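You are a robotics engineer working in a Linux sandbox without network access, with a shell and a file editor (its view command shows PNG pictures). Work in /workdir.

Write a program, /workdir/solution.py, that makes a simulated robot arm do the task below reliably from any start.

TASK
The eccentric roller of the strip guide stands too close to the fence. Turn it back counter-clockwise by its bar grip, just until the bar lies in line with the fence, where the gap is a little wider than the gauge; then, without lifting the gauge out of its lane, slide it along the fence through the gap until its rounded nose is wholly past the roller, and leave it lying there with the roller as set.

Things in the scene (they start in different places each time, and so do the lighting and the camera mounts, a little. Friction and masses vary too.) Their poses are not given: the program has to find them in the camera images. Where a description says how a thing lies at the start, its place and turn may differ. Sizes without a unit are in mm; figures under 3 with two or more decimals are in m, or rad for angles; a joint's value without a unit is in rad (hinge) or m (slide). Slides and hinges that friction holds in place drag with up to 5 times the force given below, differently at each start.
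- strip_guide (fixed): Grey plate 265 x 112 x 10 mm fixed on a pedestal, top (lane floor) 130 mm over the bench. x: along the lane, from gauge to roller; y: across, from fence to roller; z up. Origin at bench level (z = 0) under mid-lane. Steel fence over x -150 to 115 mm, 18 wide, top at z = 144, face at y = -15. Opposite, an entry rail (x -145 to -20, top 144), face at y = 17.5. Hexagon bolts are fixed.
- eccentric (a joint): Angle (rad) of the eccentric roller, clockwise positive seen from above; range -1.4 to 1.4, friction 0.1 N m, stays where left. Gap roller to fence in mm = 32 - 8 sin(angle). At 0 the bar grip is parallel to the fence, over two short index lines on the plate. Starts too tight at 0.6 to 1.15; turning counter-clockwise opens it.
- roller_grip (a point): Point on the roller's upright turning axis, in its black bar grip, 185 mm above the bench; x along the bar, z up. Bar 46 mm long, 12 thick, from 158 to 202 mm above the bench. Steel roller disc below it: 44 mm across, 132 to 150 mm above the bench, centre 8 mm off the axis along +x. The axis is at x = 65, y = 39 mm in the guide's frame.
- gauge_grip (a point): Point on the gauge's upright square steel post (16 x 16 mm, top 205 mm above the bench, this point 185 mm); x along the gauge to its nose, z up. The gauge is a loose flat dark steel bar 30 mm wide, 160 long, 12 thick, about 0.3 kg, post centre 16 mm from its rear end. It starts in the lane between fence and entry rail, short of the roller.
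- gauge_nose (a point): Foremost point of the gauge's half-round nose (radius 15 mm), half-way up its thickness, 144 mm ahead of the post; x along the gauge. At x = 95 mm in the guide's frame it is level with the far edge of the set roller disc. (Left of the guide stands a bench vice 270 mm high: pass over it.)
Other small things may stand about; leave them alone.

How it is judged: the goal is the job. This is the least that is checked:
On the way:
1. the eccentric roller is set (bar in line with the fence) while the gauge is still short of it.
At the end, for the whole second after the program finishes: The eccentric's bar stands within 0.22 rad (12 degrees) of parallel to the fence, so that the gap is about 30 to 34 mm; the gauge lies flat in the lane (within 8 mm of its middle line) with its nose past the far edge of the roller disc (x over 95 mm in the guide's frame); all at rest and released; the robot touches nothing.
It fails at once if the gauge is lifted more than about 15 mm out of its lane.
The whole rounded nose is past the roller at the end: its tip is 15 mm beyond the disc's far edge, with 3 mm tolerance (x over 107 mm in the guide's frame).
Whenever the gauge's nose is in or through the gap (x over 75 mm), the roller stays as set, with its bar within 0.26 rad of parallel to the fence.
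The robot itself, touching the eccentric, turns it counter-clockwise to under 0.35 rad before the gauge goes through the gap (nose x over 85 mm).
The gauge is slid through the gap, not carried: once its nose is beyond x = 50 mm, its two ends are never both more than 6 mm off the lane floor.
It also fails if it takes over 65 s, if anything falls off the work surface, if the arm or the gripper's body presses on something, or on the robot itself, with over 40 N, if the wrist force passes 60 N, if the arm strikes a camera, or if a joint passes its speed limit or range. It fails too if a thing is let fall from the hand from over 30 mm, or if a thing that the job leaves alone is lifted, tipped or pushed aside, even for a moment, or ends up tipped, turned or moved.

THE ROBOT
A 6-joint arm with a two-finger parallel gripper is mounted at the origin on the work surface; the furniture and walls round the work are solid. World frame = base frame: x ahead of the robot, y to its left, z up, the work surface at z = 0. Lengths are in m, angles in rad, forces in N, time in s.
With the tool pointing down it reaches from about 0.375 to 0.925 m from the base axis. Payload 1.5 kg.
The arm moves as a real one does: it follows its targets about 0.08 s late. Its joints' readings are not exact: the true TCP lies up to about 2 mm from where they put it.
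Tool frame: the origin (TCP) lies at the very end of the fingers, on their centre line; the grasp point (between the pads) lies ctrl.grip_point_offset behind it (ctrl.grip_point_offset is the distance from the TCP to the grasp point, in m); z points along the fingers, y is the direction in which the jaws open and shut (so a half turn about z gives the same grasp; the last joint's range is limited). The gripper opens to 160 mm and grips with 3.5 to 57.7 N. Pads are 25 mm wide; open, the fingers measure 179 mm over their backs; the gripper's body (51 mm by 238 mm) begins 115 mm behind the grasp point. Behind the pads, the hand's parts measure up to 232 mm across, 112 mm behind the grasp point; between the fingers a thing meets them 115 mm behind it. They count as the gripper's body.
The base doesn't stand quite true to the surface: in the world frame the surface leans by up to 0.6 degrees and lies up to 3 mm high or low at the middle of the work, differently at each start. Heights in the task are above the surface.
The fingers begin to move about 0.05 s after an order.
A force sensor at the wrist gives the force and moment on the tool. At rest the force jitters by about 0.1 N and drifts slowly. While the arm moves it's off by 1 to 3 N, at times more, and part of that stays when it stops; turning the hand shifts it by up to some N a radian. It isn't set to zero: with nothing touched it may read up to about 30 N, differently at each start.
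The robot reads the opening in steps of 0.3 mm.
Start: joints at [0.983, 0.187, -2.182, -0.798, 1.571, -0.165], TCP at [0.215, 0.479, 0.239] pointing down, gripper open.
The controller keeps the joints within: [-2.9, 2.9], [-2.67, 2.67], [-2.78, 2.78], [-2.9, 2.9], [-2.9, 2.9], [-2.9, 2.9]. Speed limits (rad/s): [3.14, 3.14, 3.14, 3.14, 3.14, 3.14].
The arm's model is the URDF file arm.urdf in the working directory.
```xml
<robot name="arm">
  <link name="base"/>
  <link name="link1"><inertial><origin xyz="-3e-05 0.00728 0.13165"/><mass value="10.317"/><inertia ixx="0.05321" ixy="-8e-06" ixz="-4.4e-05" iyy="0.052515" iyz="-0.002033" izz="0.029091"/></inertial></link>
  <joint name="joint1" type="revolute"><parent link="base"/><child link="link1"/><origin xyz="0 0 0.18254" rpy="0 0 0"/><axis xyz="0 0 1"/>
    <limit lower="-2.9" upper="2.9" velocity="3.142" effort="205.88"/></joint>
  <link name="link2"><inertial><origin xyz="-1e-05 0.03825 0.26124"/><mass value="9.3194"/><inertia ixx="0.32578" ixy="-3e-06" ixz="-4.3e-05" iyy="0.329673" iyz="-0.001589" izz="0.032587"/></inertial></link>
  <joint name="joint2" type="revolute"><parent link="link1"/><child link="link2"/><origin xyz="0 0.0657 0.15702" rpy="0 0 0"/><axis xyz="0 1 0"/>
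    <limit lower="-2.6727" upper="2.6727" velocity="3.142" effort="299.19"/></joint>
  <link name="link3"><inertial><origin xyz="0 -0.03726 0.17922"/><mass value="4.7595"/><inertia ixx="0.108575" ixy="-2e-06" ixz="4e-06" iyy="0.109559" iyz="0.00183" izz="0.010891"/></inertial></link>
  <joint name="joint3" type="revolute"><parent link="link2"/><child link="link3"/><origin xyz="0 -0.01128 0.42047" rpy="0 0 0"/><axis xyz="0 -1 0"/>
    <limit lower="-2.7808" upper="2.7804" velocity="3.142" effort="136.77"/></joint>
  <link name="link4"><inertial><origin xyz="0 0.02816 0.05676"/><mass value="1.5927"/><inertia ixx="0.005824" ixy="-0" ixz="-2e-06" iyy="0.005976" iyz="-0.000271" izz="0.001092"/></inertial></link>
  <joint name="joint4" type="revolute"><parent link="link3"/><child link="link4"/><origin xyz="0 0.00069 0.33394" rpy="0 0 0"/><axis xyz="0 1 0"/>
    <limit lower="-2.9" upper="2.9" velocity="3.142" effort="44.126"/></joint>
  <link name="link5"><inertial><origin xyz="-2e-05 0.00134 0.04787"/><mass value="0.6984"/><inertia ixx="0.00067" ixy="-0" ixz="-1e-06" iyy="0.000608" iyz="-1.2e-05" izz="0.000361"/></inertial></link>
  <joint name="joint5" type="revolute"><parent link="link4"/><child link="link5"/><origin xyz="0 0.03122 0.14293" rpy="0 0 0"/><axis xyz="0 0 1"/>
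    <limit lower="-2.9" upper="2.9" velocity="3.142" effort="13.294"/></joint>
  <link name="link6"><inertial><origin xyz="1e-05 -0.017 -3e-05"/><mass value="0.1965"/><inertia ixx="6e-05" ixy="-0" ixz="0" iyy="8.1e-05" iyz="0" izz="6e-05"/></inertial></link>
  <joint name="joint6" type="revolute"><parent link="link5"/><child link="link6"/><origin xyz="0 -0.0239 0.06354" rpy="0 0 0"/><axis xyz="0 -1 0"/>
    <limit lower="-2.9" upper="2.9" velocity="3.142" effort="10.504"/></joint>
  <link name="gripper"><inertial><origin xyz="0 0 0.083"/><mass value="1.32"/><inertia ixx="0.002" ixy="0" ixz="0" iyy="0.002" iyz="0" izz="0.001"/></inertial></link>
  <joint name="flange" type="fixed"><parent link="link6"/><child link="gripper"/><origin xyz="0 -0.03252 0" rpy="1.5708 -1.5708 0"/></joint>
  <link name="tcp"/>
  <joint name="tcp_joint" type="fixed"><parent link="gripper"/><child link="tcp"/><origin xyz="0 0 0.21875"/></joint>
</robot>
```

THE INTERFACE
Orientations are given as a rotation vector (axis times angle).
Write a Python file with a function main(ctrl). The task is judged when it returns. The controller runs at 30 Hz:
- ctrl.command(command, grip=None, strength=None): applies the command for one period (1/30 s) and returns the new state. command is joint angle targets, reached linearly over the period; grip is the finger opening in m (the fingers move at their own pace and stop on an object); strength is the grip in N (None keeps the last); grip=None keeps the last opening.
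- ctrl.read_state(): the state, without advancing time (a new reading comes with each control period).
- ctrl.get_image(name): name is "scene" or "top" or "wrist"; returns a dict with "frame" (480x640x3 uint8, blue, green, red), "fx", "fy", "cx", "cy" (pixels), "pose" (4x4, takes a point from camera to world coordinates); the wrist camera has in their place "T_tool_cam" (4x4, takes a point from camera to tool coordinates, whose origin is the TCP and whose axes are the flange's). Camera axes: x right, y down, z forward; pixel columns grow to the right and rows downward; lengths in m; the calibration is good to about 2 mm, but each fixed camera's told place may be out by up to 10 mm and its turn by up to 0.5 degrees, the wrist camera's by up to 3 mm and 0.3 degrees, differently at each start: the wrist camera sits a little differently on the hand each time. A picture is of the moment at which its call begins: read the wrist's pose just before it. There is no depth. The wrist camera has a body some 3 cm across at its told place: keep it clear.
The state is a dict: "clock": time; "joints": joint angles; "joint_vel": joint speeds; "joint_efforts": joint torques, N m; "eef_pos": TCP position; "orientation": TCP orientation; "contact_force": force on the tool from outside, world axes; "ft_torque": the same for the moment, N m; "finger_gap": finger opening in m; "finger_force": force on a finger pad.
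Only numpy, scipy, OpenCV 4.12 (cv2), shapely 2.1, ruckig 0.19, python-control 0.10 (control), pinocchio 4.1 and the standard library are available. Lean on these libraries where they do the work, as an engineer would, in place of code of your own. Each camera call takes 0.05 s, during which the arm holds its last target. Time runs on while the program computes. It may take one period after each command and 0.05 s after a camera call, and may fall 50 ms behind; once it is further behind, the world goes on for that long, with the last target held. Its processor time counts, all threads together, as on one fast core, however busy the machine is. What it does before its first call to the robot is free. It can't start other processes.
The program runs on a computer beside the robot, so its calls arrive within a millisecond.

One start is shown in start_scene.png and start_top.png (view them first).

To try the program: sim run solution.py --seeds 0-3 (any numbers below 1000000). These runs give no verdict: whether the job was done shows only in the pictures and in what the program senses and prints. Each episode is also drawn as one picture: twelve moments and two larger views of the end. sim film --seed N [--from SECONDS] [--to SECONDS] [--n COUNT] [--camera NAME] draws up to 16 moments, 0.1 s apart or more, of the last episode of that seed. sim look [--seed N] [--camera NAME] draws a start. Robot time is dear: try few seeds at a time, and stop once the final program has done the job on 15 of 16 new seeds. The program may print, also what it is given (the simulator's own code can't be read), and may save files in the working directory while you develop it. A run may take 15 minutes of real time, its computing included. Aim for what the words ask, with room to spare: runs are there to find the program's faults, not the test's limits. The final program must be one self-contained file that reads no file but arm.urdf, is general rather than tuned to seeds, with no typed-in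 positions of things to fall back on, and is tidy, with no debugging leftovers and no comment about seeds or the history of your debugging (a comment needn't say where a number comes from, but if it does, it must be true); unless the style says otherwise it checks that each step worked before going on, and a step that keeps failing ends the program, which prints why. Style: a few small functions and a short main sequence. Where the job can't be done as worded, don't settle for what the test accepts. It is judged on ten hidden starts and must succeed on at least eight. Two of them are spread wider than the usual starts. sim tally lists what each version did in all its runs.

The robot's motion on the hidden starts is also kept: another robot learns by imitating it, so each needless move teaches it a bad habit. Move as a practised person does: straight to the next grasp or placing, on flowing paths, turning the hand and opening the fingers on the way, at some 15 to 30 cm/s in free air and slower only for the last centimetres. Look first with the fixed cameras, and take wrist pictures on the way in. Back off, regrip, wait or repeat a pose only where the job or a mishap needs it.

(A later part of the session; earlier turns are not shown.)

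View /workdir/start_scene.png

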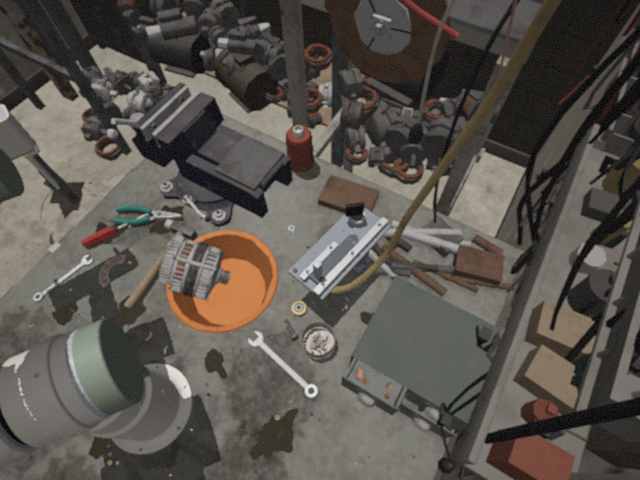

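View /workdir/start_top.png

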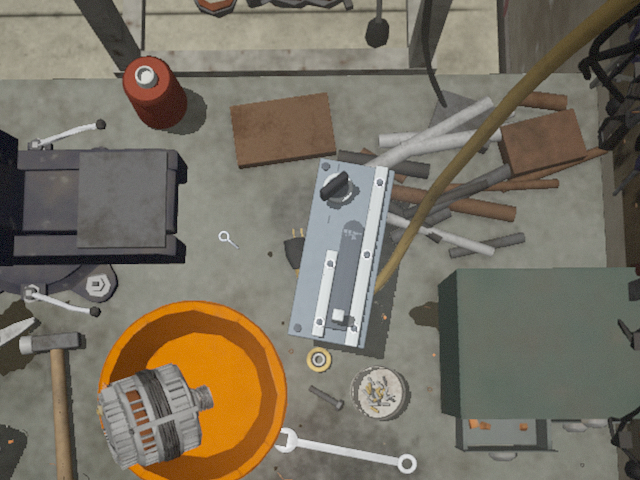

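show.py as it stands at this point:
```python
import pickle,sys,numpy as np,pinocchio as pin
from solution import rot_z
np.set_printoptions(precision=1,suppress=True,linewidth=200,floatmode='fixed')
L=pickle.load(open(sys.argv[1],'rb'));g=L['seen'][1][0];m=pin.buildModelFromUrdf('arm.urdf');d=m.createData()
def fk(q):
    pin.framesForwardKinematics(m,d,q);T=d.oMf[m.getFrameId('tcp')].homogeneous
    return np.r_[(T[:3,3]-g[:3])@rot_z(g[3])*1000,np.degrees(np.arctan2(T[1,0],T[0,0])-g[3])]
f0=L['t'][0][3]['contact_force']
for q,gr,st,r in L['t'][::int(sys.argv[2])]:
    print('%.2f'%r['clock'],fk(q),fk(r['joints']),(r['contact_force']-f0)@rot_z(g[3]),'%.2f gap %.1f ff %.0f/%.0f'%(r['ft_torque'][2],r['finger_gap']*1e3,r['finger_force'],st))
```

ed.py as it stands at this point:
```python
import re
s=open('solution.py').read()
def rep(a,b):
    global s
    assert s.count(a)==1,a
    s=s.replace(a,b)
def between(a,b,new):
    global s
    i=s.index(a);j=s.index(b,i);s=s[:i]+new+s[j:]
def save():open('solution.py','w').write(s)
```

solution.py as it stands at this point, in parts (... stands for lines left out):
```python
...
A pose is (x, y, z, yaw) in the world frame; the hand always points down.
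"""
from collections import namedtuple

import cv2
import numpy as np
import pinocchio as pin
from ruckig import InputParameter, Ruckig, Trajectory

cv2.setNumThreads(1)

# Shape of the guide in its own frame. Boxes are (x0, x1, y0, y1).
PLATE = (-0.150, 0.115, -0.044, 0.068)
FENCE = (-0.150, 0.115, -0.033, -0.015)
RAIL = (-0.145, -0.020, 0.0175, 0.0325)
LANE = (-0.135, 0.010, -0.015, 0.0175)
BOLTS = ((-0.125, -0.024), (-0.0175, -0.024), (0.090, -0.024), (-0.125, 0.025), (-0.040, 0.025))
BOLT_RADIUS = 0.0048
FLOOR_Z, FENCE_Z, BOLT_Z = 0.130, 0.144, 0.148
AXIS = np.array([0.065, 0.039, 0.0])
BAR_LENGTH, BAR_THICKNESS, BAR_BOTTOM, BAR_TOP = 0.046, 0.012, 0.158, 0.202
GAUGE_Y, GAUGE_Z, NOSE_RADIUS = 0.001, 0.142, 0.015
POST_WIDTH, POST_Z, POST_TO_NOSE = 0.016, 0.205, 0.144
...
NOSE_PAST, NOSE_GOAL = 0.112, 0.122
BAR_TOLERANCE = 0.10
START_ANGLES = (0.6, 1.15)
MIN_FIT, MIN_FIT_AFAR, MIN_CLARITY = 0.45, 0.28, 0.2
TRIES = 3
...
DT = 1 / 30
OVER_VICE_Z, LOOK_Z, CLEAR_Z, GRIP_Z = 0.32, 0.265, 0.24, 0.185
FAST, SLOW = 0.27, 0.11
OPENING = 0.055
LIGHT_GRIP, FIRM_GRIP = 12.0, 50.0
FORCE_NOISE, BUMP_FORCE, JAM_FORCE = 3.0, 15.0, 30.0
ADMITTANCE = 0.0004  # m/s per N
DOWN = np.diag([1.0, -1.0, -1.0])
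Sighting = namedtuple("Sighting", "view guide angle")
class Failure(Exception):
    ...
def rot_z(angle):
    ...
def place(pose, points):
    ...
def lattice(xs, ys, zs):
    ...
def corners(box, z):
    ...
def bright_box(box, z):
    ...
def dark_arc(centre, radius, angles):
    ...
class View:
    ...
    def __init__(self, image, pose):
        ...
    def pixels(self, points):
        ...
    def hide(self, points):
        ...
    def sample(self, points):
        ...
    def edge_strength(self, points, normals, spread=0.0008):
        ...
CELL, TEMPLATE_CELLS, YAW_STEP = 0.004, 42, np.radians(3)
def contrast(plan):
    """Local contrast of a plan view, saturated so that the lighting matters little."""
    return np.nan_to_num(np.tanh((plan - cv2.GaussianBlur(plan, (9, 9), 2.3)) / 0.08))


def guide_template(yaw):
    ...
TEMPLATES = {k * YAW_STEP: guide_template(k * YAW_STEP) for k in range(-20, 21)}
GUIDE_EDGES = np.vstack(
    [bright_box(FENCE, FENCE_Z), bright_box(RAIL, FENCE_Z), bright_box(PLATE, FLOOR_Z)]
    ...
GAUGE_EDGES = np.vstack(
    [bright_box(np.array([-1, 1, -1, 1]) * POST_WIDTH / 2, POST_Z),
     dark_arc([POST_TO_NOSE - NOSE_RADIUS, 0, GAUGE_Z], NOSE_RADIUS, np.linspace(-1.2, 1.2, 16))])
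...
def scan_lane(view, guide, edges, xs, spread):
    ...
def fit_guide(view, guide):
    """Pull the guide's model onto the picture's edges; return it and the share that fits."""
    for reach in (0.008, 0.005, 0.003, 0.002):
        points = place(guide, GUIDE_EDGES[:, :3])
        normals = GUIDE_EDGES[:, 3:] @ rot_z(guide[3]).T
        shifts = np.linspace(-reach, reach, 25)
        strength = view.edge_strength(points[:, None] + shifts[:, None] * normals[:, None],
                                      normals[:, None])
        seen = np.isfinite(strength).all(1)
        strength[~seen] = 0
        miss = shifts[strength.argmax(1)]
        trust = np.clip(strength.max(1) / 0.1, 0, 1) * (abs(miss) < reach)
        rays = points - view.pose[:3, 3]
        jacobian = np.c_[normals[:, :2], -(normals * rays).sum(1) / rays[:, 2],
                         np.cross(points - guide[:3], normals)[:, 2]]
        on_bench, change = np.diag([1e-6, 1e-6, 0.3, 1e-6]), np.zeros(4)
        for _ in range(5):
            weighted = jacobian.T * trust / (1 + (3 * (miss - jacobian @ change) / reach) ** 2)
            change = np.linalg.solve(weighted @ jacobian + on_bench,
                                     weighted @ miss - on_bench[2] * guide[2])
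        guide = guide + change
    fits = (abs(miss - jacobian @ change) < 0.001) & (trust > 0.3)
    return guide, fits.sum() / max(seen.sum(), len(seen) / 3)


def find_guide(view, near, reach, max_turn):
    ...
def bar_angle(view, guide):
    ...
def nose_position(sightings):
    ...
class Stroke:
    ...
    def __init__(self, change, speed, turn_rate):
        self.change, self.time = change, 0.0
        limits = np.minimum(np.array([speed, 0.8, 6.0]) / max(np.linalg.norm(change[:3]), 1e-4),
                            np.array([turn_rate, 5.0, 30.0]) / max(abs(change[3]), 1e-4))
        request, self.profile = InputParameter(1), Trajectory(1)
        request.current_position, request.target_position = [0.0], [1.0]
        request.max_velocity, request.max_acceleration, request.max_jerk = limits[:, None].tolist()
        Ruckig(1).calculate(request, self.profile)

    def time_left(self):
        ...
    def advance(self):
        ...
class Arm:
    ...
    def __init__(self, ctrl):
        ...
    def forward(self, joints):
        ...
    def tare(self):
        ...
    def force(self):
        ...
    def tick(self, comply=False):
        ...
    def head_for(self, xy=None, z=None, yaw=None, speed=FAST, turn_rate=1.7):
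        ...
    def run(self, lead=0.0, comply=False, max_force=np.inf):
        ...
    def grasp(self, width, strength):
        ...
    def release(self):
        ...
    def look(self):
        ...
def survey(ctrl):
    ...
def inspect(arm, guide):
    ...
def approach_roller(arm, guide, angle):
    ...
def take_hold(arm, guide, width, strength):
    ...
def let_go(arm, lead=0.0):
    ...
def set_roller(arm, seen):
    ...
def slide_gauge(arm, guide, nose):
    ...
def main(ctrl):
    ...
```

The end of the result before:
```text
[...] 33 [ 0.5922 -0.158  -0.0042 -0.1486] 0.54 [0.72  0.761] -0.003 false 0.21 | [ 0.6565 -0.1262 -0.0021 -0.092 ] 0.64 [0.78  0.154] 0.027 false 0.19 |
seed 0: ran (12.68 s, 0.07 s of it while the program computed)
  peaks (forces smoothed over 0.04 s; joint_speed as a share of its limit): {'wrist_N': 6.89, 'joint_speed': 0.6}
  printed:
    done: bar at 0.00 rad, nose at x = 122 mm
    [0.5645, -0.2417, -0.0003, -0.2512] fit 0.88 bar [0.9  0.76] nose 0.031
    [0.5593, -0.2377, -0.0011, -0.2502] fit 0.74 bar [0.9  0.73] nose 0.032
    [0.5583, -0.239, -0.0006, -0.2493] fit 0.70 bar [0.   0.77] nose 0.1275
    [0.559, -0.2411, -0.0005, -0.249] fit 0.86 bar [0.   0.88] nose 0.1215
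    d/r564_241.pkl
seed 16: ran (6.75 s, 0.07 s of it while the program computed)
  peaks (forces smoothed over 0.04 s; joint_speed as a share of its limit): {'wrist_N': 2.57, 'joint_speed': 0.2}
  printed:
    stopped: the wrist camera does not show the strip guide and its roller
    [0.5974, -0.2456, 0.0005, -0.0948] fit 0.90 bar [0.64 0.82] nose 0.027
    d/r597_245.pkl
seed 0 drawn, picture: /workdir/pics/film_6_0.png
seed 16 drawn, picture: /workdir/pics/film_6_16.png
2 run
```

```bash
cd /workdir; python3 show.py d/r564_241.pkl 3; cat > ims.py <<'E'
import pickle,sys,cv2,numpy as np
R=[]
for f in sys.argv[1:]:
    L=pickle.load(open(f,'rb'));I=[i['frame'] for i in L['im'][2:5]];I+=[I[0]*0]*(3-len(I));R.append(np.hstack(I))
cv2.imwrite('m.png',np.vstack(R))
E
python3 ims.py d/r564_241.pkl d/r597_245.pkl
```

View /workdir/m.png

View /workdir/pics/film_6_0.png

```text
0.20 [-512.6  603.1  232.2   80.1] [-512.7  603.0  232.1   80.1] [0.0 0.0 0.0] -0.10 gap 159.9 ff 0/12
0.30 [-511.0  601.5  234.5   79.4] [-513.9  599.6  228.3   80.0] [-0.3  0.4 -0.2] -0.09 gap 150.4 ff 0/12
0.40 [-504.3  594.9  243.8   76.6] [-512.4  595.1  229.0   78.9] [-1.2  0.4 -1.8] -0.10 gap 131.3 ff 0/12
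0.50 [-491.8  582.9  258.1   71.2] [-503.6  590.2  242.8   75.4] [-0.6  1.1 -0.1] -0.09 gap 111.2 ff 0/12
0.60 [-474.3  565.8  273.1   65.0] [-489.6  577.9  259.2   69.8] [-0.9  0.5  0.0] -0.09 gap 91.0 ff 0/12
0.70 [-455.0  547.1  288.1   58.7] [-471.3  560.2  275.0   63.6] [-0.1 -0.1  0.0] -0.09 gap 70.6 ff 0/12
0.80 [-435.6  528.3  303.0   52.4] [-451.8  541.0  290.1   57.2] [ 0.5  0.0 -0.7] -0.08 gap 57.3 ff 0/12
0.90 [-416.2  509.5  315.3   46.1] [-432.7  521.7  304.4   50.9] [ 0.6 -1.0 -0.4] -0.08 gap 55.2 ff 0/12
1.00 [-396.8  490.6  320.6   39.8] [-412.8  503.9  316.8   44.6] [ 1.4 -0.1  0.6] -0.07 gap 54.9 ff 0/12
1.10 [-377.5  471.8  321.1   33.5] [-392.7  486.0  322.2   38.3] [ 1.9 -0.2  1.1] -0.08 gap 54.9 ff 0/12
1.20 [-358.1  453.0  321.1   27.2] [-374.3  466.2  320.6   32.0] [ 2.2  0.2 -0.7] -0.07 gap 54.9 ff 0/12
1.30 [-338.7  434.2  321.1   20.9] [-355.2  447.2  319.9   25.7] [ 1.0 -1.1 -0.4] -0.05 gap 54.9 ff 0/12
1.40 [-319.4  415.4  321.1   14.6] [-335.8  428.6  320.1   19.4] [ 1.8  0.1 -0.4] -0.05 gap 54.9 ff 0/12
1.50 [-300.0  396.6  321.1    8.3] [-316.5  409.9  320.1   13.1] [ 2.2 -0.3 -0.1] -0.03 gap 54.9 ff 0/12
1.60 [-280.6  377.8  321.1    2.0] [-297.2  391.1  320.1    6.8] [ 2.3 -0.4  0.2] -0.03 gap 54.9 ff 0/12
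1.70 [-261.2  359.0  321.1   -4.3] [-278.9  371.9  319.5    0.5] [ 2.1 -1.4 -0.3] -0.02 gap 54.9 ff 0/12
1.80 [-241.9  340.2  321.1  -10.6] [-259.8  353.1  319.3   -5.8] [ 1.7 -1.5 -0.4] -0.02 gap 54.9 ff 0/12
1.90 [-222.5  321.4  321.1  -16.9] [-240.4  334.5  319.4  -12.2] [ 2.8 -2.1 -0.0] -0.00 gap 54.9 ff 0/12
2.00 [-203.1  302.6  321.1  -23.2] [-221.1  315.8  319.3  -18.5] [ 2.5 -2.4  0.1] 0.01 gap 54.9 ff 0/12
2.10 [-183.8  283.8  321.1  -29.6] [-201.8  297.2  319.2  -24.8] [ 2.1 -2.5  0.5] 0.01 gap 54.9 ff 0/12
2.20 [-164.4  265.0  321.1  -35.9] [-182.5  278.5  319.2  -31.1] [ 1.4 -3.2  0.1] 0.02 gap 54.9 ff 0/12
2.30 [-145.0  246.1  321.1  -42.1] [-163.1  259.9  319.1  -37.4] [ 2.0 -2.2  0.5] 0.04 gap 54.9 ff 0/12
2.40 [-125.6  227.3  321.1  -47.6] [-143.8  241.2  318.9  -43.5] [ 2.1 -3.3 -0.7] 0.02 gap 54.9 ff 0/12
2.50 [-106.3  208.5  321.1  -50.8] [-124.4  222.6  318.8  -48.4] [ 1.6 -3.5 -0.4] 0.02 gap 54.9 ff 0/12
2.60 [-86.9 189.7 321.1 -51.6] [-105.0  203.9  318.7  -50.9] [ 1.8 -4.1 -0.3] 0.03 gap 54.9 ff 0/12
2.70 [-67.5 170.9 321.1 -51.6] [-85.2 185.2 318.8 -51.6] [ 1.8 -2.9 -0.6] 0.04 gap 54.9 ff 0/12
2.80 [-48.2 152.1 321.1 -51.6] [-65.8 166.5 318.7 -51.7] [ 2.5 -3.3 -0.9] 0.04 gap 54.9 ff 0/12
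2.90 [-28.8 133.3 321.1 -51.6] [-46.5 147.8 318.4 -51.7] [ 2.3 -3.8  0.2] 0.05 gap 54.9 ff 0/12
3.00 [ -9.4 114.5 321.1 -51.6] [-27.1 129.1 318.2 -51.7] [ 1.7 -4.6  0.2] 0.04 gap 54.9 ff 0/12
3.10 [ 10.0  95.7 320.8 -51.6] [ -7.7 110.4 317.9 -51.7] [ 2.2 -2.6  0.3] 0.05 gap 54.9 ff 0/12
3.20 [ 29.3  76.9 316.5 -51.6] [ 12.1  91.6 317.4 -51.7] [ 1.7 -3.9  0.3] 0.05 gap 54.9 ff 0/12
3.30 [ 47.5  59.3 306.7 -51.6] [ 32.1  72.9 312.8 -51.7] [ 2.5 -3.9  1.2] 0.05 gap 54.9 ff 0/12
3.40 [ 60.9  46.2 295.7 -51.6] [ 48.5  55.8 300.6 -51.7] [ 2.4 -4.8  0.4] 0.05 gap 54.9 ff 0/12
3.50 [ 68.6  38.7 284.7 -51.6] [ 60.0  43.7 287.6 -51.8] [ 3.0 -4.0 -0.8] 0.05 gap 54.9 ff 0/12
3.65 [ 70.9  36.5 273.9 -51.6] [ 67.6  36.5 272.3 -51.8] [ 2.9 -4.3 -2.0] 0.04 gap 54.9 ff 0/12
3.75 [ 69.1  37.2 264.8 -51.6] [ 70.7  36.8 271.5 -51.6] [ 3.0 -2.7  1.9] 0.04 gap 54.9 ff 0/12
3.85 [ 65.8  38.7 255.3 -51.6] [ 68.7  36.7 264.1 -51.7] [ 2.7 -4.2  0.6] 0.04 gap 54.9 ff 0/12
3.95 [ 65.0  39.0 244.3 -51.6] [ 64.3  39.0 252.7 -51.6] [ 1.3 -2.9 -0.3] 0.04 gap 54.9 ff 0/12
4.05 [ 65.0  39.0 233.3 -51.6] [ 63.9  39.1 241.9 -51.6] [ 2.0 -3.5  0.1] 0.05 gap 54.9 ff 0/12
4.15 [ 65.0  39.0 222.3 -51.6] [ 64.3  39.0 230.8 -51.6] [ 2.2 -3.7 -0.1] 0.05 gap 54.9 ff 0/12
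4.25 [ 65.0  39.0 211.3 -51.6] [ 64.6  38.9 219.6 -51.6] [ 2.3 -3.9  0.4] 0.04 gap 54.9 ff 0/12
4.35 [ 65.0  39.0 200.3 -51.6] [ 64.8  38.9 208.4 -51.6] [ 2.1 -3.8 -0.4] 0.05 gap 54.9 ff 0/12
4.45 [ 65.0  39.0 189.3 -51.6] [ 65.0  38.9 197.4 -51.6] [ 2.2 -3.2 -0.3] 0.05 gap 54.9 ff 0/12
4.55 [ 65.0  39.0 179.1 -51.6] [ 65.0  39.0 186.4 -51.6] [ 2.3 -2.9 -0.3] 0.04 gap 54.9 ff 0/12
4.65 [ 65.0  39.0 174.0 -51.6] [ 64.3  39.1 176.0 -51.6] [ 2.3 -3.5 -1.0] 0.04 gap 54.9 ff 0/12
4.75 [ 65.0  39.0 173.5 -51.6] [ 63.6  39.3 171.3 -51.6] [ 1.7 -3.6 -1.2] 0.05 gap 54.9 ff 0/12
4.85 [ 65.0  39.0 173.5 -51.6] [ 65.2  39.0 173.3 -51.6] [ 2.6 -3.7  0.7] 0.04 gap 50.5 ff 0/12
4.95 [ 65.0  39.0 173.5 -51.6] [ 64.9  39.1 173.3 -51.6] [ 1.9 -3.4 -0.5] 0.04 gap 33.1 ff 0/12
5.05 [ 65.0  39.0 173.5 -51.6] [ 65.0  38.5 173.6 -51.6] [-10.0   0.8  13.9] 0.01 gap 13.0 ff 7/12
5.15 [ 64.9  39.0 173.7 -51.3] [ 64.5  38.1 173.6 -51.6] [-0.6 -5.7 -0.9] 0.05 gap 11.9 ff 50/50
5.25 [ 64.8  39.0 173.7 -49.3] [ 64.5  38.1 173.6 -51.1] [-0.9 -5.6 -0.5] -0.46 gap 11.9 ff 50/50
5.35 [ 64.8  39.0 173.7 -44.8] [ 64.5  38.0 173.6 -48.4] [-1.7 -5.0  0.4] -0.48 gap 11.9 ff 50/50
5.45 [ 64.8  39.0 173.7 -39.2] [ 64.4  38.0 173.6 -43.6] [-2.6 -5.3  0.8] -0.48 gap 11.9 ff 50/50
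5.55 [ 64.7  39.0 173.7 -33.4] [ 64.4  37.9 173.5 -38.0] [-3.0 -5.1  1.2] -0.49 gap 11.9 ff 50/50
5.65 [ 64.6  39.0 173.7 -27.7] [ 64.3  37.8 173.5 -32.3] [-3.2 -5.6  0.5] -0.49 gap 11.9 ff 50/50
5.75 [ 64.6  39.0 173.7 -22.0] [ 64.2  37.7 173.6 -26.6] [-2.1 -6.0  0.0] -0.50 gap 11.9 ff 50/50
5.85 [ 64.5  38.9 173.7 -16.2] [ 64.2  37.6 173.6 -20.9] [-1.8 -6.2 -0.6] -0.51 gap 11.9 ff 50/50
5.95 [ 64.5  38.9 173.7 -10.5] [ 64.2  37.5 173.6 -15.1] [-1.2 -6.3 -0.5] -0.52 gap 11.9 ff 50/50
6.05 [ 64.5  38.9 173.7  -5.1] [ 64.1  37.4 173.6  -9.4] [-1.5 -6.6 -1.0] -0.52 gap 11.9 ff 50/50
6.15 [ 64.4  38.9 173.7  -1.3] [ 64.1  37.3 173.6  -4.4] [-1.3 -6.8 -1.2] -0.52 gap 11.9 ff 50/50
6.25 [ 64.4  38.9 173.7  -0.1] [ 64.1  37.2 173.6  -1.4] [-1.1 -7.2 -1.7] -0.51 gap 11.9 ff 50/50
6.35 [ 64.4  38.9 173.7  -0.0] [ 64.1  37.2 173.6  -0.4] [-0.7 -7.0 -1.8] -0.53 gap 11.9 ff 50/50
6.45 [ 64.4  38.9 173.7  -0.0] [ 64.7  39.0 173.8   0.0] [ 2.4 -1.1 -0.1] -0.04 gap 16.4 ff 0/50
6.55 [ 64.4  38.9 173.7  -0.0] [ 64.9  39.5 174.2   0.1] [ 2.1 -2.1 -0.0] -0.01 gap 33.8 ff 0/50
6.65 [ 64.4  38.9 176.1  -0.0] [ 64.8  39.8 174.2   0.1] [ 2.6 -1.1 -0.4] -0.01 gap 51.1 ff 0/50
6.75 [ 64.4  38.9 185.4  -0.0] [ 63.0  39.4 175.9   0.0] [ 2.2 -2.3 -1.4] -0.03 gap 54.6 ff 0/50
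6.85 [ 64.4  38.9 201.7  -0.0] [ 62.2  40.1 186.0   0.1] [ 2.8 -1.1 -1.3] -0.02 gap 54.9 ff 0/50
6.95 [ 64.4  38.9 219.8  -0.0] [ 63.8  39.5 205.4   0.1] [ 2.2 -1.9  0.1] -0.01 gap 54.9 ff 0/50
7.05 [ 64.4  38.9 233.8  -0.0] [ 65.1  39.4 225.4   0.1] [ 2.5 -2.0  1.1] -0.02 gap 54.9 ff 0/50
7.20 [ 63.8  38.8 240.2   0.3] [ 66.3  39.2 240.3   0.1] [ 3.2 -1.5  1.4] -0.02 gap 54.9 ff 0/50
7.30 [ 59.9  37.9 241.1   2.3] [ 62.5  39.6 239.6   0.8] [ 2.7 -1.3 -0.9] -0.03 gap 54.9 ff 0/50
7.40 [ 50.5  35.8 241.1   7.1] [ 58.7  38.1 241.1   3.6] [ 3.4 -1.3  1.1] -0.03 gap 54.9 ff 0/50
7.50 [ 35.5  32.5 241.1  14.6] [ 47.2  36.0 239.8   9.0] [ 3.0 -0.9 -0.2] -0.04 gap 54.9 ff 0/50
7.60 [ 17.0  28.4 241.1  24.0] [ 31.2  32.4 239.9  17.1] [ 2.7 -0.7 -0.6] -0.05 gap 54.9 ff 0/50
7.70 [ -2.2  24.1 241.1  33.8] [ 12.2  28.1 240.4  26.5] [ 1.8 -0.3 -0.7] -0.05 gap 54.9 ff 0/50
7.80 [-21.4  19.8 241.1  43.5] [ -7.2  23.8 240.9  36.2] [1.8 0.1 0.1] -0.07 gap 54.9 ff 0/50
7.90 [-40.6  15.5 241.1  53.2] [-26.2  19.4 241.2  45.9] [1.4 0.6 0.6] -0.08 gap 54.9 ff 0/50
8.00 [-59.8  11.3 241.1  63.0] [-45.4  15.1 241.5  55.7] [ 0.6 -0.5 -0.1] -0.09 gap 54.9 ff 0/50
8.10 [-78.8   7.1 241.1  72.6] [-64.5  10.8 241.7  65.4] [0.8 0.0 0.3] -0.09 gap 54.9 ff 0/50
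8.20 [-95.2   3.4 240.8  80.9] [-83.1   6.6 241.9  74.7] [-0.9  0.2  0.2] -0.10 gap 54.9 ff 0/50
8.30 [-106.3    0.9  236.5   86.6] [-98.2   3.1 241.8  82.3] [-0.3 -0.3  0.5] -0.09 gap 54.9 ff 0/50
8.40 [-111.9   -0.3  226.7   89.4] [-106.9    0.5  237.9   87.2] [-0.6 -0.4  1.8] -0.09 gap 54.9 ff 0/50
8.50 [-113.1   -0.6  215.7   90.0] [-111.7   -0.4  227.4   89.5] [-0.8  0.1  0.3] -0.10 gap 54.9 ff 0/50
8.60 [-113.2   -0.6  204.7   90.1] [-112.7   -0.5  215.5   90.0] [-0.1 -0.3 -0.4] -0.09 gap 54.9 ff 0/50
8.70 [-113.2   -0.6  193.7   90.1] [-112.3   -0.7  204.3   90.1] [-0.1 -0.5  0.3] -0.10 gap 54.9 ff 0/50
8.80 [-113.2   -0.6  182.8   90.1] [-112.1   -0.8  193.2   90.1] [ 0.0  0.1 -0.2] -0.10 gap 54.9 ff 0/50
8.90 [-113.2   -0.6  175.5   90.1] [-112.3   -0.7  182.4   90.1] [ 0.0 -0.5 -0.6] -0.10 gap 54.9 ff 0/50
9.00 [-113.2   -0.6  174.0   90.1] [-113.4   -0.3  174.9   90.1] [-0.4 -0.3 -1.0] -0.10 gap 54.9 ff 0/50
9.10 [-113.2   -0.6  174.0   90.1] [-112.7   -0.5  174.7   90.1] [-0.6 -0.2 -0.0] -0.10 gap 54.2 ff 0/12
9.20 [-113.2   -0.6  174.0   90.1] [-112.4   -0.7  175.0   90.1] [-0.5 -0.3 -0.2] -0.09 gap 39.6 ff 0/12
9.30 [-113.2   -0.6  174.0   90.1] [-112.4   -0.7  175.1   90.1] [-0.2 -0.2  0.3] -0.10 gap 19.8 ff 0/12
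9.40 [-112.9   -0.6  174.0   90.1] [-112.4   -0.7  175.1   90.1] [0.6 0.1 0.5] -0.09 gap 16.0 ff 12/12
9.50 [-108.6   -0.6  174.1   90.1] [-112.2   -0.8  175.0   90.1] [-3.2  0.9  4.8] -0.07 gap 16.0 ff 12/12
9.60 [-98.7  -0.6 174.2  90.1] [-107.0   -1.7  175.0   90.0] [-2.8 -0.5  5.8] -0.09 gap 16.0 ff 12/12
9.70 [-87.7  -0.6 174.3  90.1] [-96.2  -1.8 175.0  90.0] [-2.2  0.4  4.3] -0.04 gap 16.0 ff 12/12
9.80 [-76.7  -0.6 174.4  90.1] [-84.6  -1.7 174.9  90.0] [-2.4  0.7  5.4] -0.06 gap 16.0 ff 12/12
9.90 [-65.7  -0.6 174.5  90.1] [-73.6  -1.6 174.9  90.0] [-3.1  0.8  5.4] -0.06 gap 16.0 ff 12/12
10.00 [-54.7  -0.5 174.6  90.1] [-62.7  -1.5 174.8  90.0] [-2.7  1.1  5.0] -0.07 gap 16.0 ff 12/12
10.10 [-43.7  -0.5 174.8  90.1] [-51.8  -1.4 174.8  90.0] [-2.2  0.9  5.4] -0.07 gap 16.0 ff 12/12
10.20 [-32.8  -0.5 174.9  90.1] [-40.8  -1.3 174.8  90.0] [-2.9  1.2  4.9] -0.07 gap 16.0 ff 12/12
10.30 [-24.7  -0.5 175.0  90.1] [-30.2  -1.2 174.7  90.0] [-1.7  0.8  5.1] -0.08 gap 16.0 ff 12/12
10.40 [-22.7  -0.5 175.1  90.1] [-23.2  -1.2 174.7  90.0] [-1.2  0.9  4.4] -0.10 gap 16.0 ff 12/12
10.50 [-22.7  -0.5 175.1  90.1] [-22.5  -1.0 174.6  90.0] [ 0.2 -0.3  0.9] -0.10 gap 16.7 ff 0/12
10.60 [-22.7  -0.5 175.1  90.1] [-23.8  -0.6 173.4  90.0] [-0.3 -0.1 -0.4] -0.11 gap 31.7 ff 0/12
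10.70 [-22.7  -0.5 176.1  90.1] [-23.5  -0.6 174.1  90.0] [ 0.1 -0.1  0.1] -0.11 gap 49.8 ff 0/12
10.80 [-22.7  -0.5 182.8  90.1] [-24.5  -0.2 175.1  90.0] [-0.5 -0.5 -0.9] -0.10 gap 54.2 ff 0/12
10.90 [-22.7  -0.5 197.1  90.1] [-25.4   0.1 182.6  90.0] [ 0.1 -0.2 -2.0] -0.10 gap 54.9 ff 0/12
11.00 [-22.7  -0.5 215.1  90.1] [-24.3  -0.2 199.4  90.0] [-0.0 -0.2 -1.0] -0.10 gap 54.9 ff 0/12
11.10 [-22.7  -0.5 230.7  90.1] [-23.1  -0.4 219.3  90.1] [-0.0 -0.7  0.0] -0.10 gap 54.9 ff 0/12
11.20 [-22.7  -0.5 239.2  90.1] [-21.9  -0.7 235.8  90.1] [-0.9  0.3  0.9] -0.10 gap 54.9 ff 0/12
11.30 [-22.7  -0.5 241.1  90.1] [-21.5  -0.8 243.1  90.1] [-0.3 -0.3  1.5] -0.10 gap 54.9 ff 0/12
```

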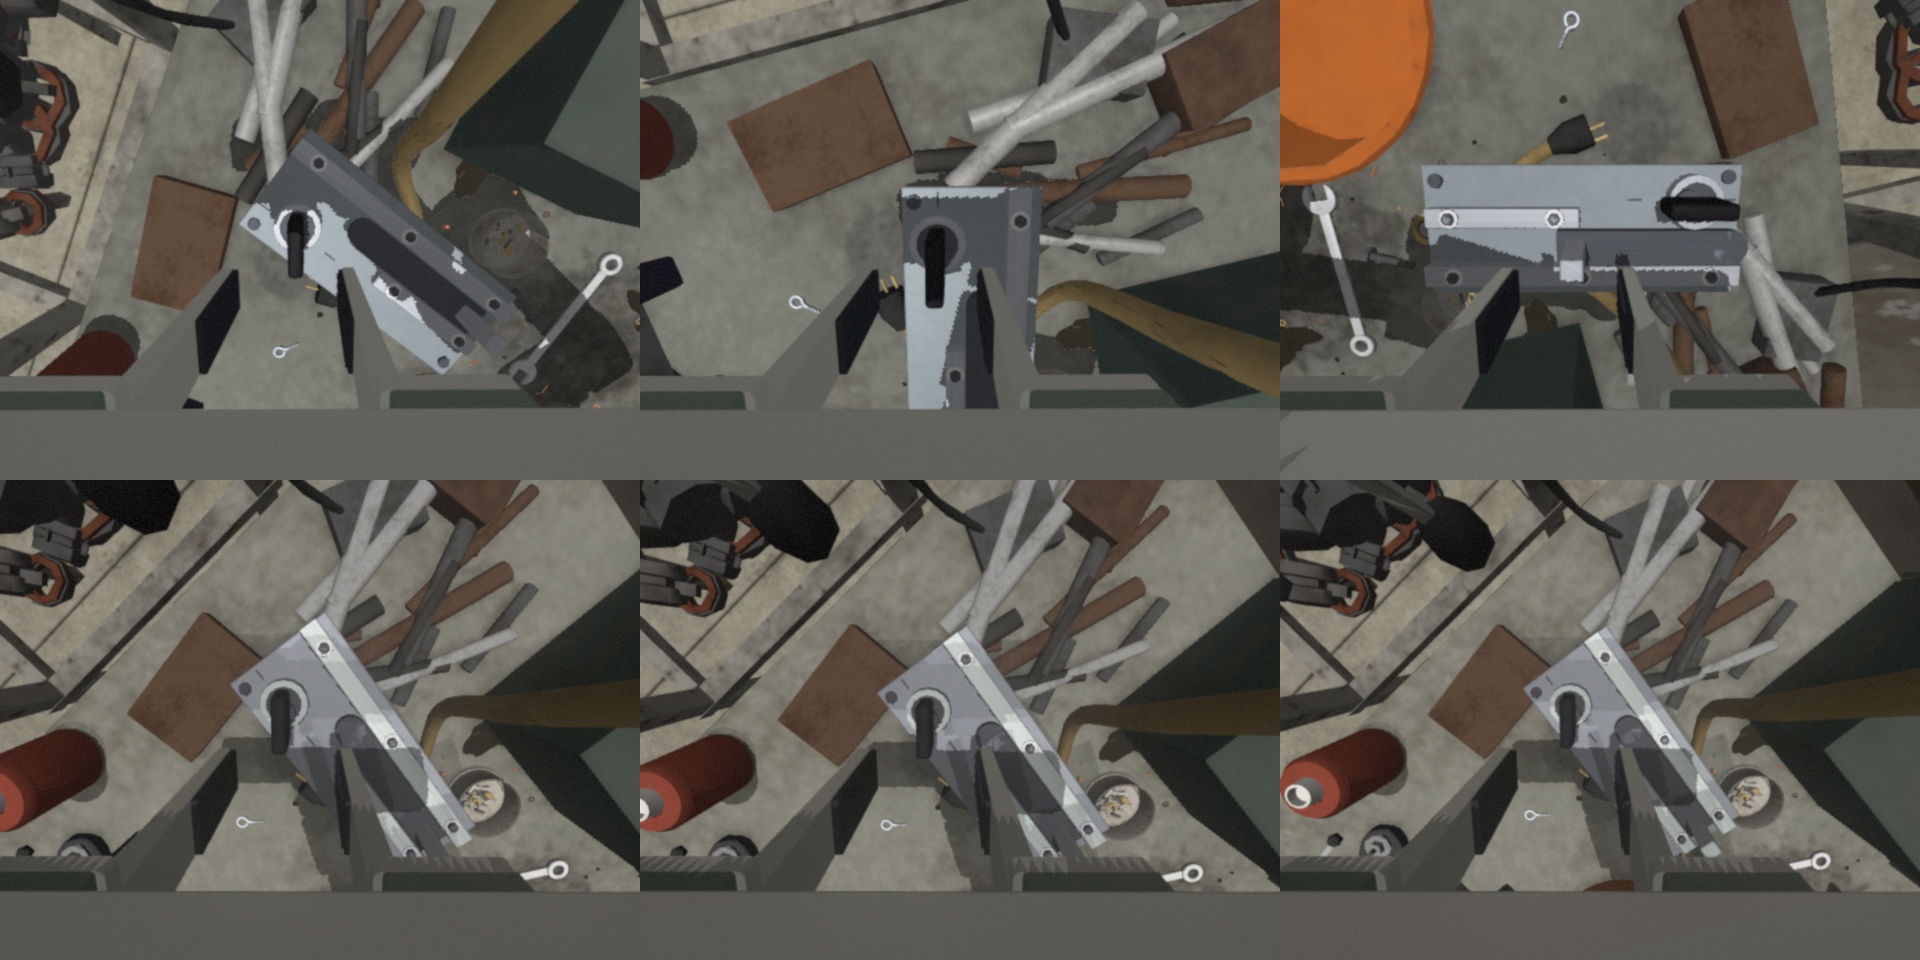

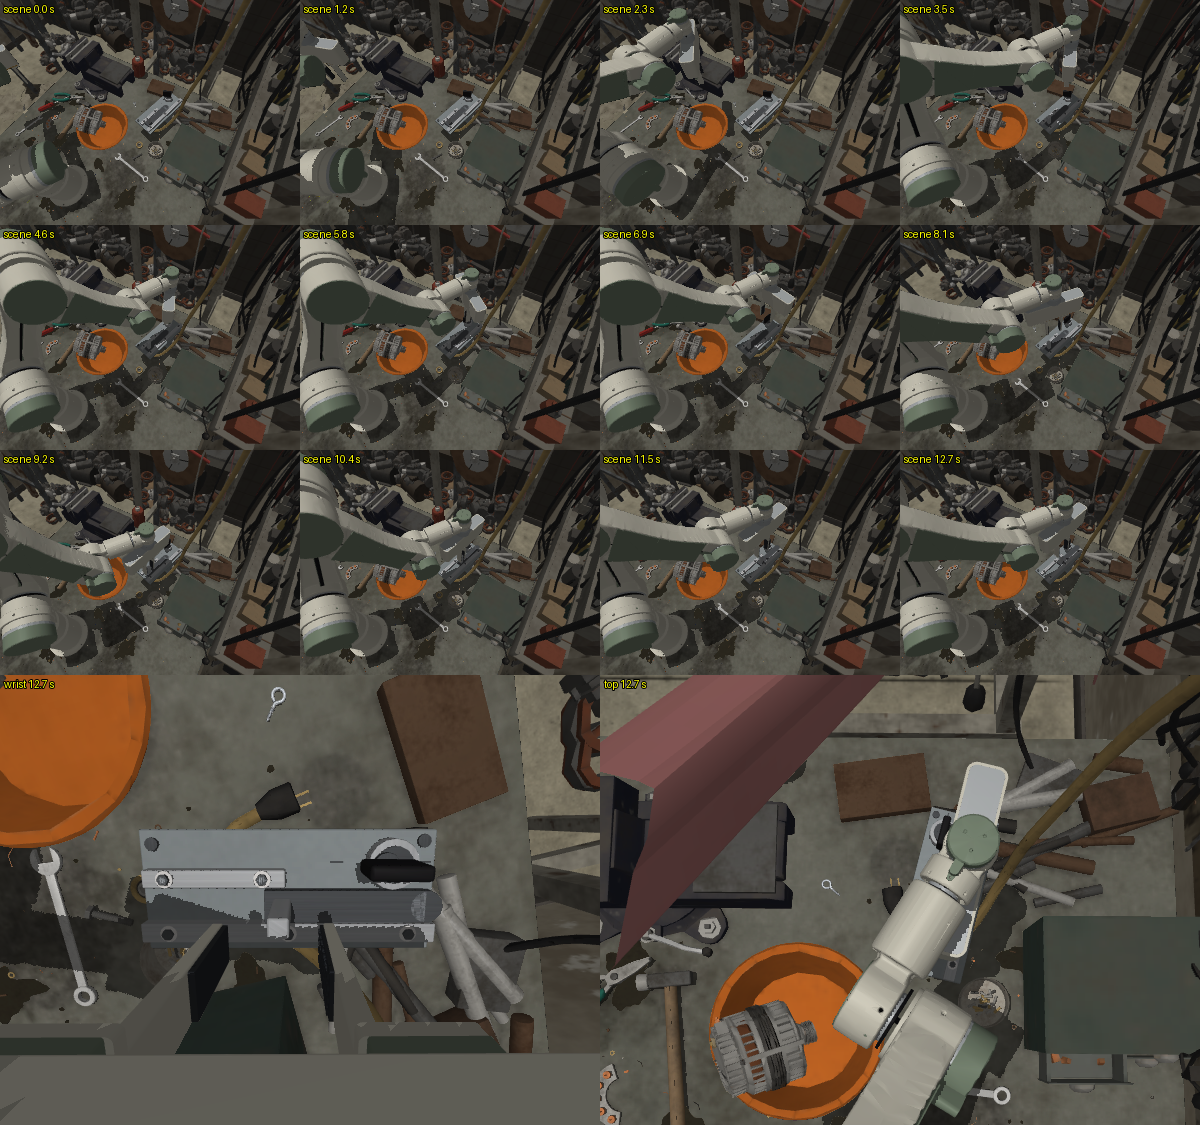

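```bash
cd /workdir; cat > t5.py <<'E'
from solution import *
import pickle,glob,sys
np.set_printoptions(precision=4,suppress=True)
class C:
    grip_point_offset=.0115
    def read_state(s):return s.im['s']
    def get_image(s,n):return s.im
for f in sys.argv[1:]:
    L=pickle.load(open(f,'rb'));g0=L['seen'][0][0];O=[]
    for im in L['im'][2:]:
        c=C();c.im=im;v=Arm(c).look();g,q=find_guide(v,g0,.05,.08);print(g,q,bar_angle(v,g),fit_guide(v,g0))
        I=cv2.resize(im['frame'],None,fx=3,fy=3,interpolation=cv2.INTER_CUBIC)
        for u in v.pixels(place(g,GUIDE_EDGES[:,:3])):cv2.circle(I,tuple((u*3+1).round().astype(int).tolist()),1,(0,0,255),-1)
        O.append(I[300:1200,600:1500])
cv2.imwrite('m.png',np.hstack(O[:2]))
E
python3 t5.py d/r597_245.pkl
```

View /workdir/m.png

```text
[ 0.602  -0.2363 -0.0011 -0.0801] 0.38095238095238093 (np.float64(0.6600000000000019), np.float64(0.5474880430205115)) (array([ 0.6014, -0.244 ,  0.0004, -0.1004]), np.float64(0.375))
[ 0.6011 -0.2393 -0.0003 -0.0452] 0.3827751196172249 (np.float64(0.5800000000000018), np.float64(0.37584970942859)) (array([ 0.6015, -0.244 ,  0.0022, -0.1018]), np.float64(0.3910891089108911))
[ 0.6012 -0.2393  0.0006 -0.0438] 0.34375 (np.float64(0.6000000000000019), np.float64(0.3749360643841069)) (array([ 0.6016, -0.2442,  0.0006, -0.1022]), np.float64(0.36936936936936937))
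```

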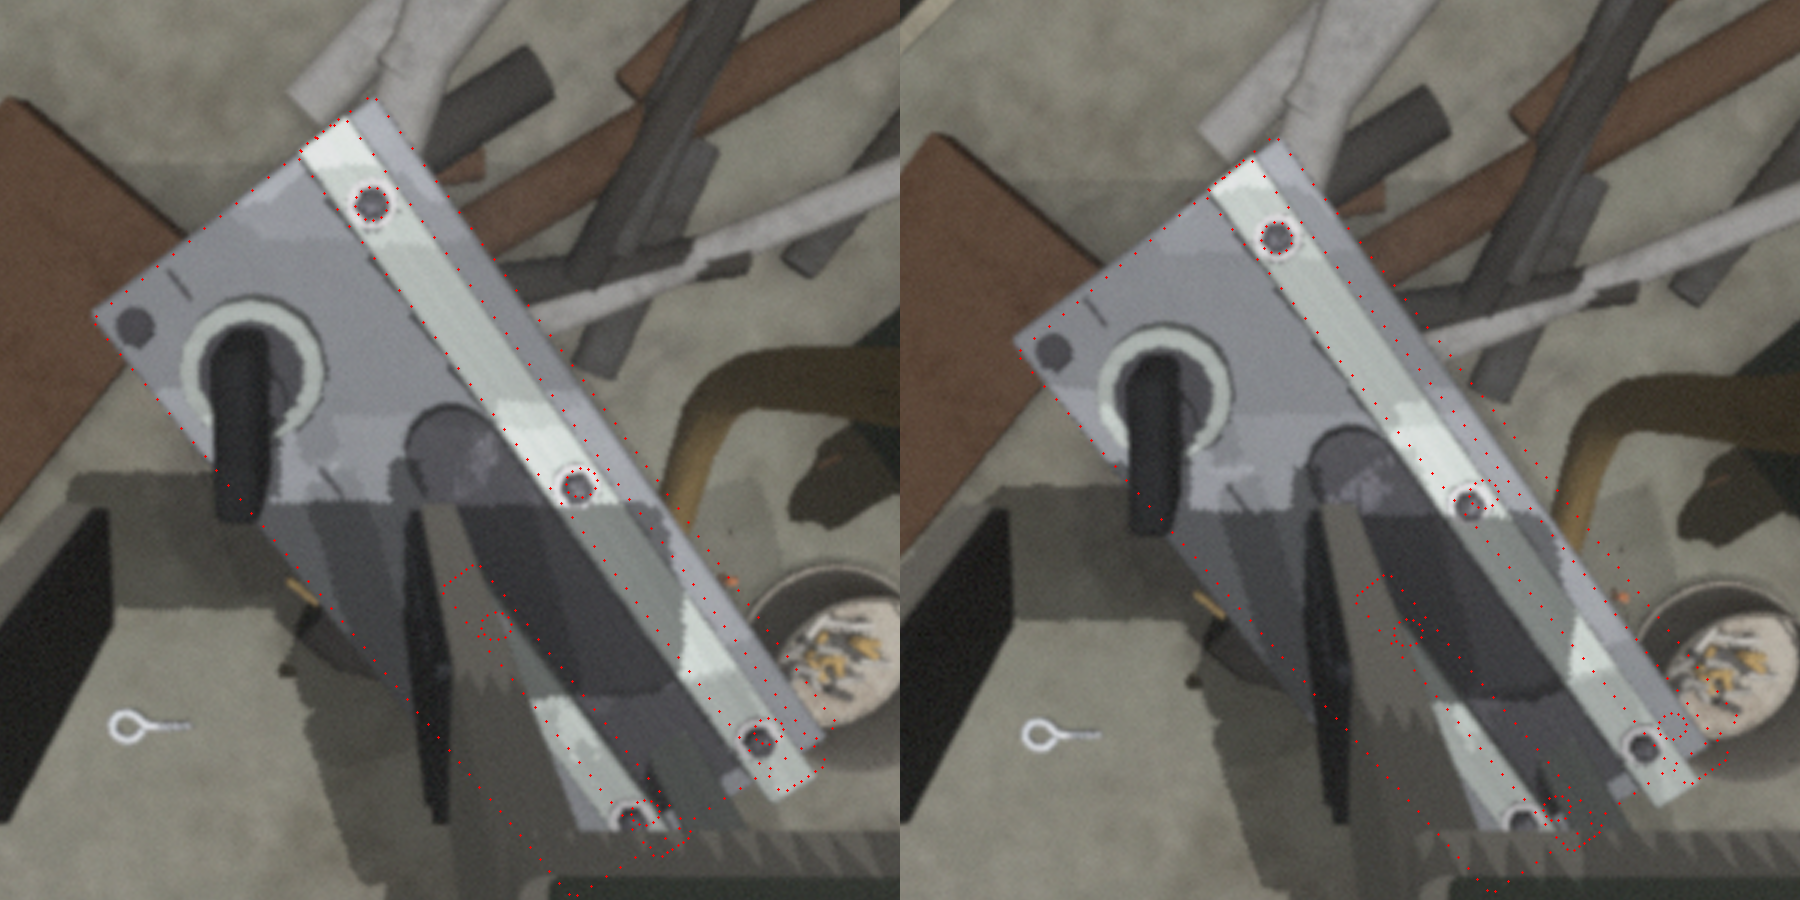

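```bash
cd /workdir; cat > t6.py <<'E'
from solution import *
import pickle,glob,sys,time
np.set_printoptions(precision=4,suppress=True)
class C:
    grip_point_offset=.0115
    def read_state(s):return s.im['s']
    def get_image(s,n):return s.im
rng=np.random.default_rng(0);bad=0;n=0;t=time.process_time()
for f in sorted(glob.glob('d/[wr]*.pkl')):
    L=pickle.load(open(f,'rb'));g0,I=(L['g'],L['w'][1:]) if 'g' in L else (L['seen'][0][0],L['im'][2:]);out=[]
    top=L['top'] if 'g' in L else L['im'][0]
    if 'g' in L:g0=fit_guide(View(top,top['pose']),g0)[0]
    for im in I:
        c=C();c.im=im;v=Arm(c).look()
        R=[find_guide(v,g0+rng.uniform(-1,1,4)*[.012,.012,.004,.015],.04,float(sys.argv[1])) for _ in range(20)]
        G=np.array([r[0] for r in R]);Q=np.array([r[1] for r in R]);e=(abs(G-G[Q.argmax()])/[.001,.001,.003,.006]).max(1)>1
        bad+=e.sum();n+=20;out.append('%.2f/%d/%.2f'%(Q.max(),e.sum(),Q[e].max() if e.any() else 0))
    print(f,*out)
print(bad,n,(time.process_time()-t)/n)
E
export OMP_NUM_THREADS=1; python3 t6.py .08
python3 - <<'E'
from ed import *
rep('''    return np.nan_to_num(np.tanh((plan - cv2.GaussianBlur(plan, (9, 9), 2.3)) / 0.08))
''','''    total, share = (cv2.GaussianBlur(np.float32(layer), (0, 0), 2.3)
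                    for layer in (np.nan_to_num(plan), np.isfinite(plan)))
    return np.nan_to_num(np.tanh((plan - total / (share + 1e-6)) / 0.08))
''')
save()
E
python3 t6.py .08
python3 - <<'E'
from ed import *
rep('''        seen = np.isfinite(strength).all(1)
        strength[~seen] = 0
        miss = shifts[strength.argmax(1)]
        trust = np.clip(strength.max(1) / 0.1, 0, 1) * (abs(miss) < reach)
''','''        seen = np.isfinite(strength[:, abs(shifts) <= 0.002]).all(1)
        strength = np.nan_to_num(strength) * seen[:, None]
        # Each sample takes the nearest clear edge, however strong the ones further off are.
        clear = np.clip(strength / 0.1, 0, 1) * (strength == maximum_filter1d(strength, 7))
        nearest = (clear * (2 - abs(shifts) / reach)).argmax(1)
        miss = shifts[nearest]
        trust = clear[np.arange(len(miss)), nearest] * (abs(miss) < reach)
''')
rep('(0.008, 0.005, 0.003, 0.002)','(0.008, 0.007, 0.005, 0.003, 0.002)')
rep('Trajectory\n','Trajectory\nfrom scipy.ndimage import maximum_filter1d\n')
save()
E
python3 t6.py .08; python3 t6.py 0
```

```text
d/r564_241.pkl 0.75/0/0.00 0.70/11/0.44 0.86/0/0.00
d/r597_245.pkl 0.96/1/0.38 0.93/10/0.40 0.90/13/0.38
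d/w582_179.pkl 0.82/0/0.00 0.81/0/0.00 0.83/0/0.00 0.87/0/0.00 0.86/0/0.00
d/w610_163.pkl 0.72/0/0.00 0.88/0/0.00 0.87/0/0.00 0.91/0/0.00 0.88/0/0.00
d/w626_203.pkl 0.88/0/0.00 0.93/0/0.00 0.95/0/0.00 0.83/0/0.00 0.85/0/0.00
35 420 0.016438862552380952
d/r564_241.pkl 0.75/0/0.00 0.70/0/0.00 0.86/0/0.00
d/r597_245.pkl 0.96/0/0.00 0.93/0/0.00 0.89/0/0.00
d/w582_179.pkl 0.82/0/0.00 0.81/0/0.00 0.83/0/0.00 0.87/0/0.00 0.87/0/0.00
d/w610_163.pkl 0.72/0/0.00 0.88/0/0.00 0.87/0/0.00 0.91/0/0.00 0.88/0/0.00
d/w626_203.pkl 0.88/0/0.00 0.93/0/0.00 0.95/0/0.00 0.83/0/0.00 0.85/0/0.00
0 420 0.018110638464285716
d/r564_241.pkl 0.77/0/0.00 0.72/0/0.00 0.86/0/0.00
d/r597_245.pkl 0.96/0/0.00 0.94/0/0.00 0.91/0/0.00
d/w582_179.pkl 0.83/0/0.00 0.82/0/0.00 0.84/0/0.00 0.87/0/0.00 0.85/0/0.00
d/w610_163.pkl 0.73/0/0.00 0.88/0/0.00 0.88/0/0.00 0.93/0/0.00 0.88/0/0.00
d/w626_203.pkl 0.88/0/0.00 0.93/0/0.00 0.95/0/0.00 0.85/0/0.00 0.85/0/0.00
0 420 0.021317405857142858
d/r564_241.pkl 0.77/0/0.00 0.72/0/0.00 0.86/0/0.00
d/r597_245.pkl 0.96/0/0.00 0.93/0/0.00 0.91/0/0.00
d/w582_179.pkl 0.83/0/0.00 0.82/0/0.00 0.84/0/0.00 0.87/0/0.00 0.85/0/0.00
d/w610_163.pkl 0.73/0/0.00 0.88/0/0.00 0.88/0/0.00 0.93/0/0.00 0.88/0/0.00
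d/w626_203.pkl 0.88/0/0.00 0.93/0/0.00 0.95/0/0.00 0.85/0/0.00 0.85/0/0.00
0 420 0.016055842904761905
```

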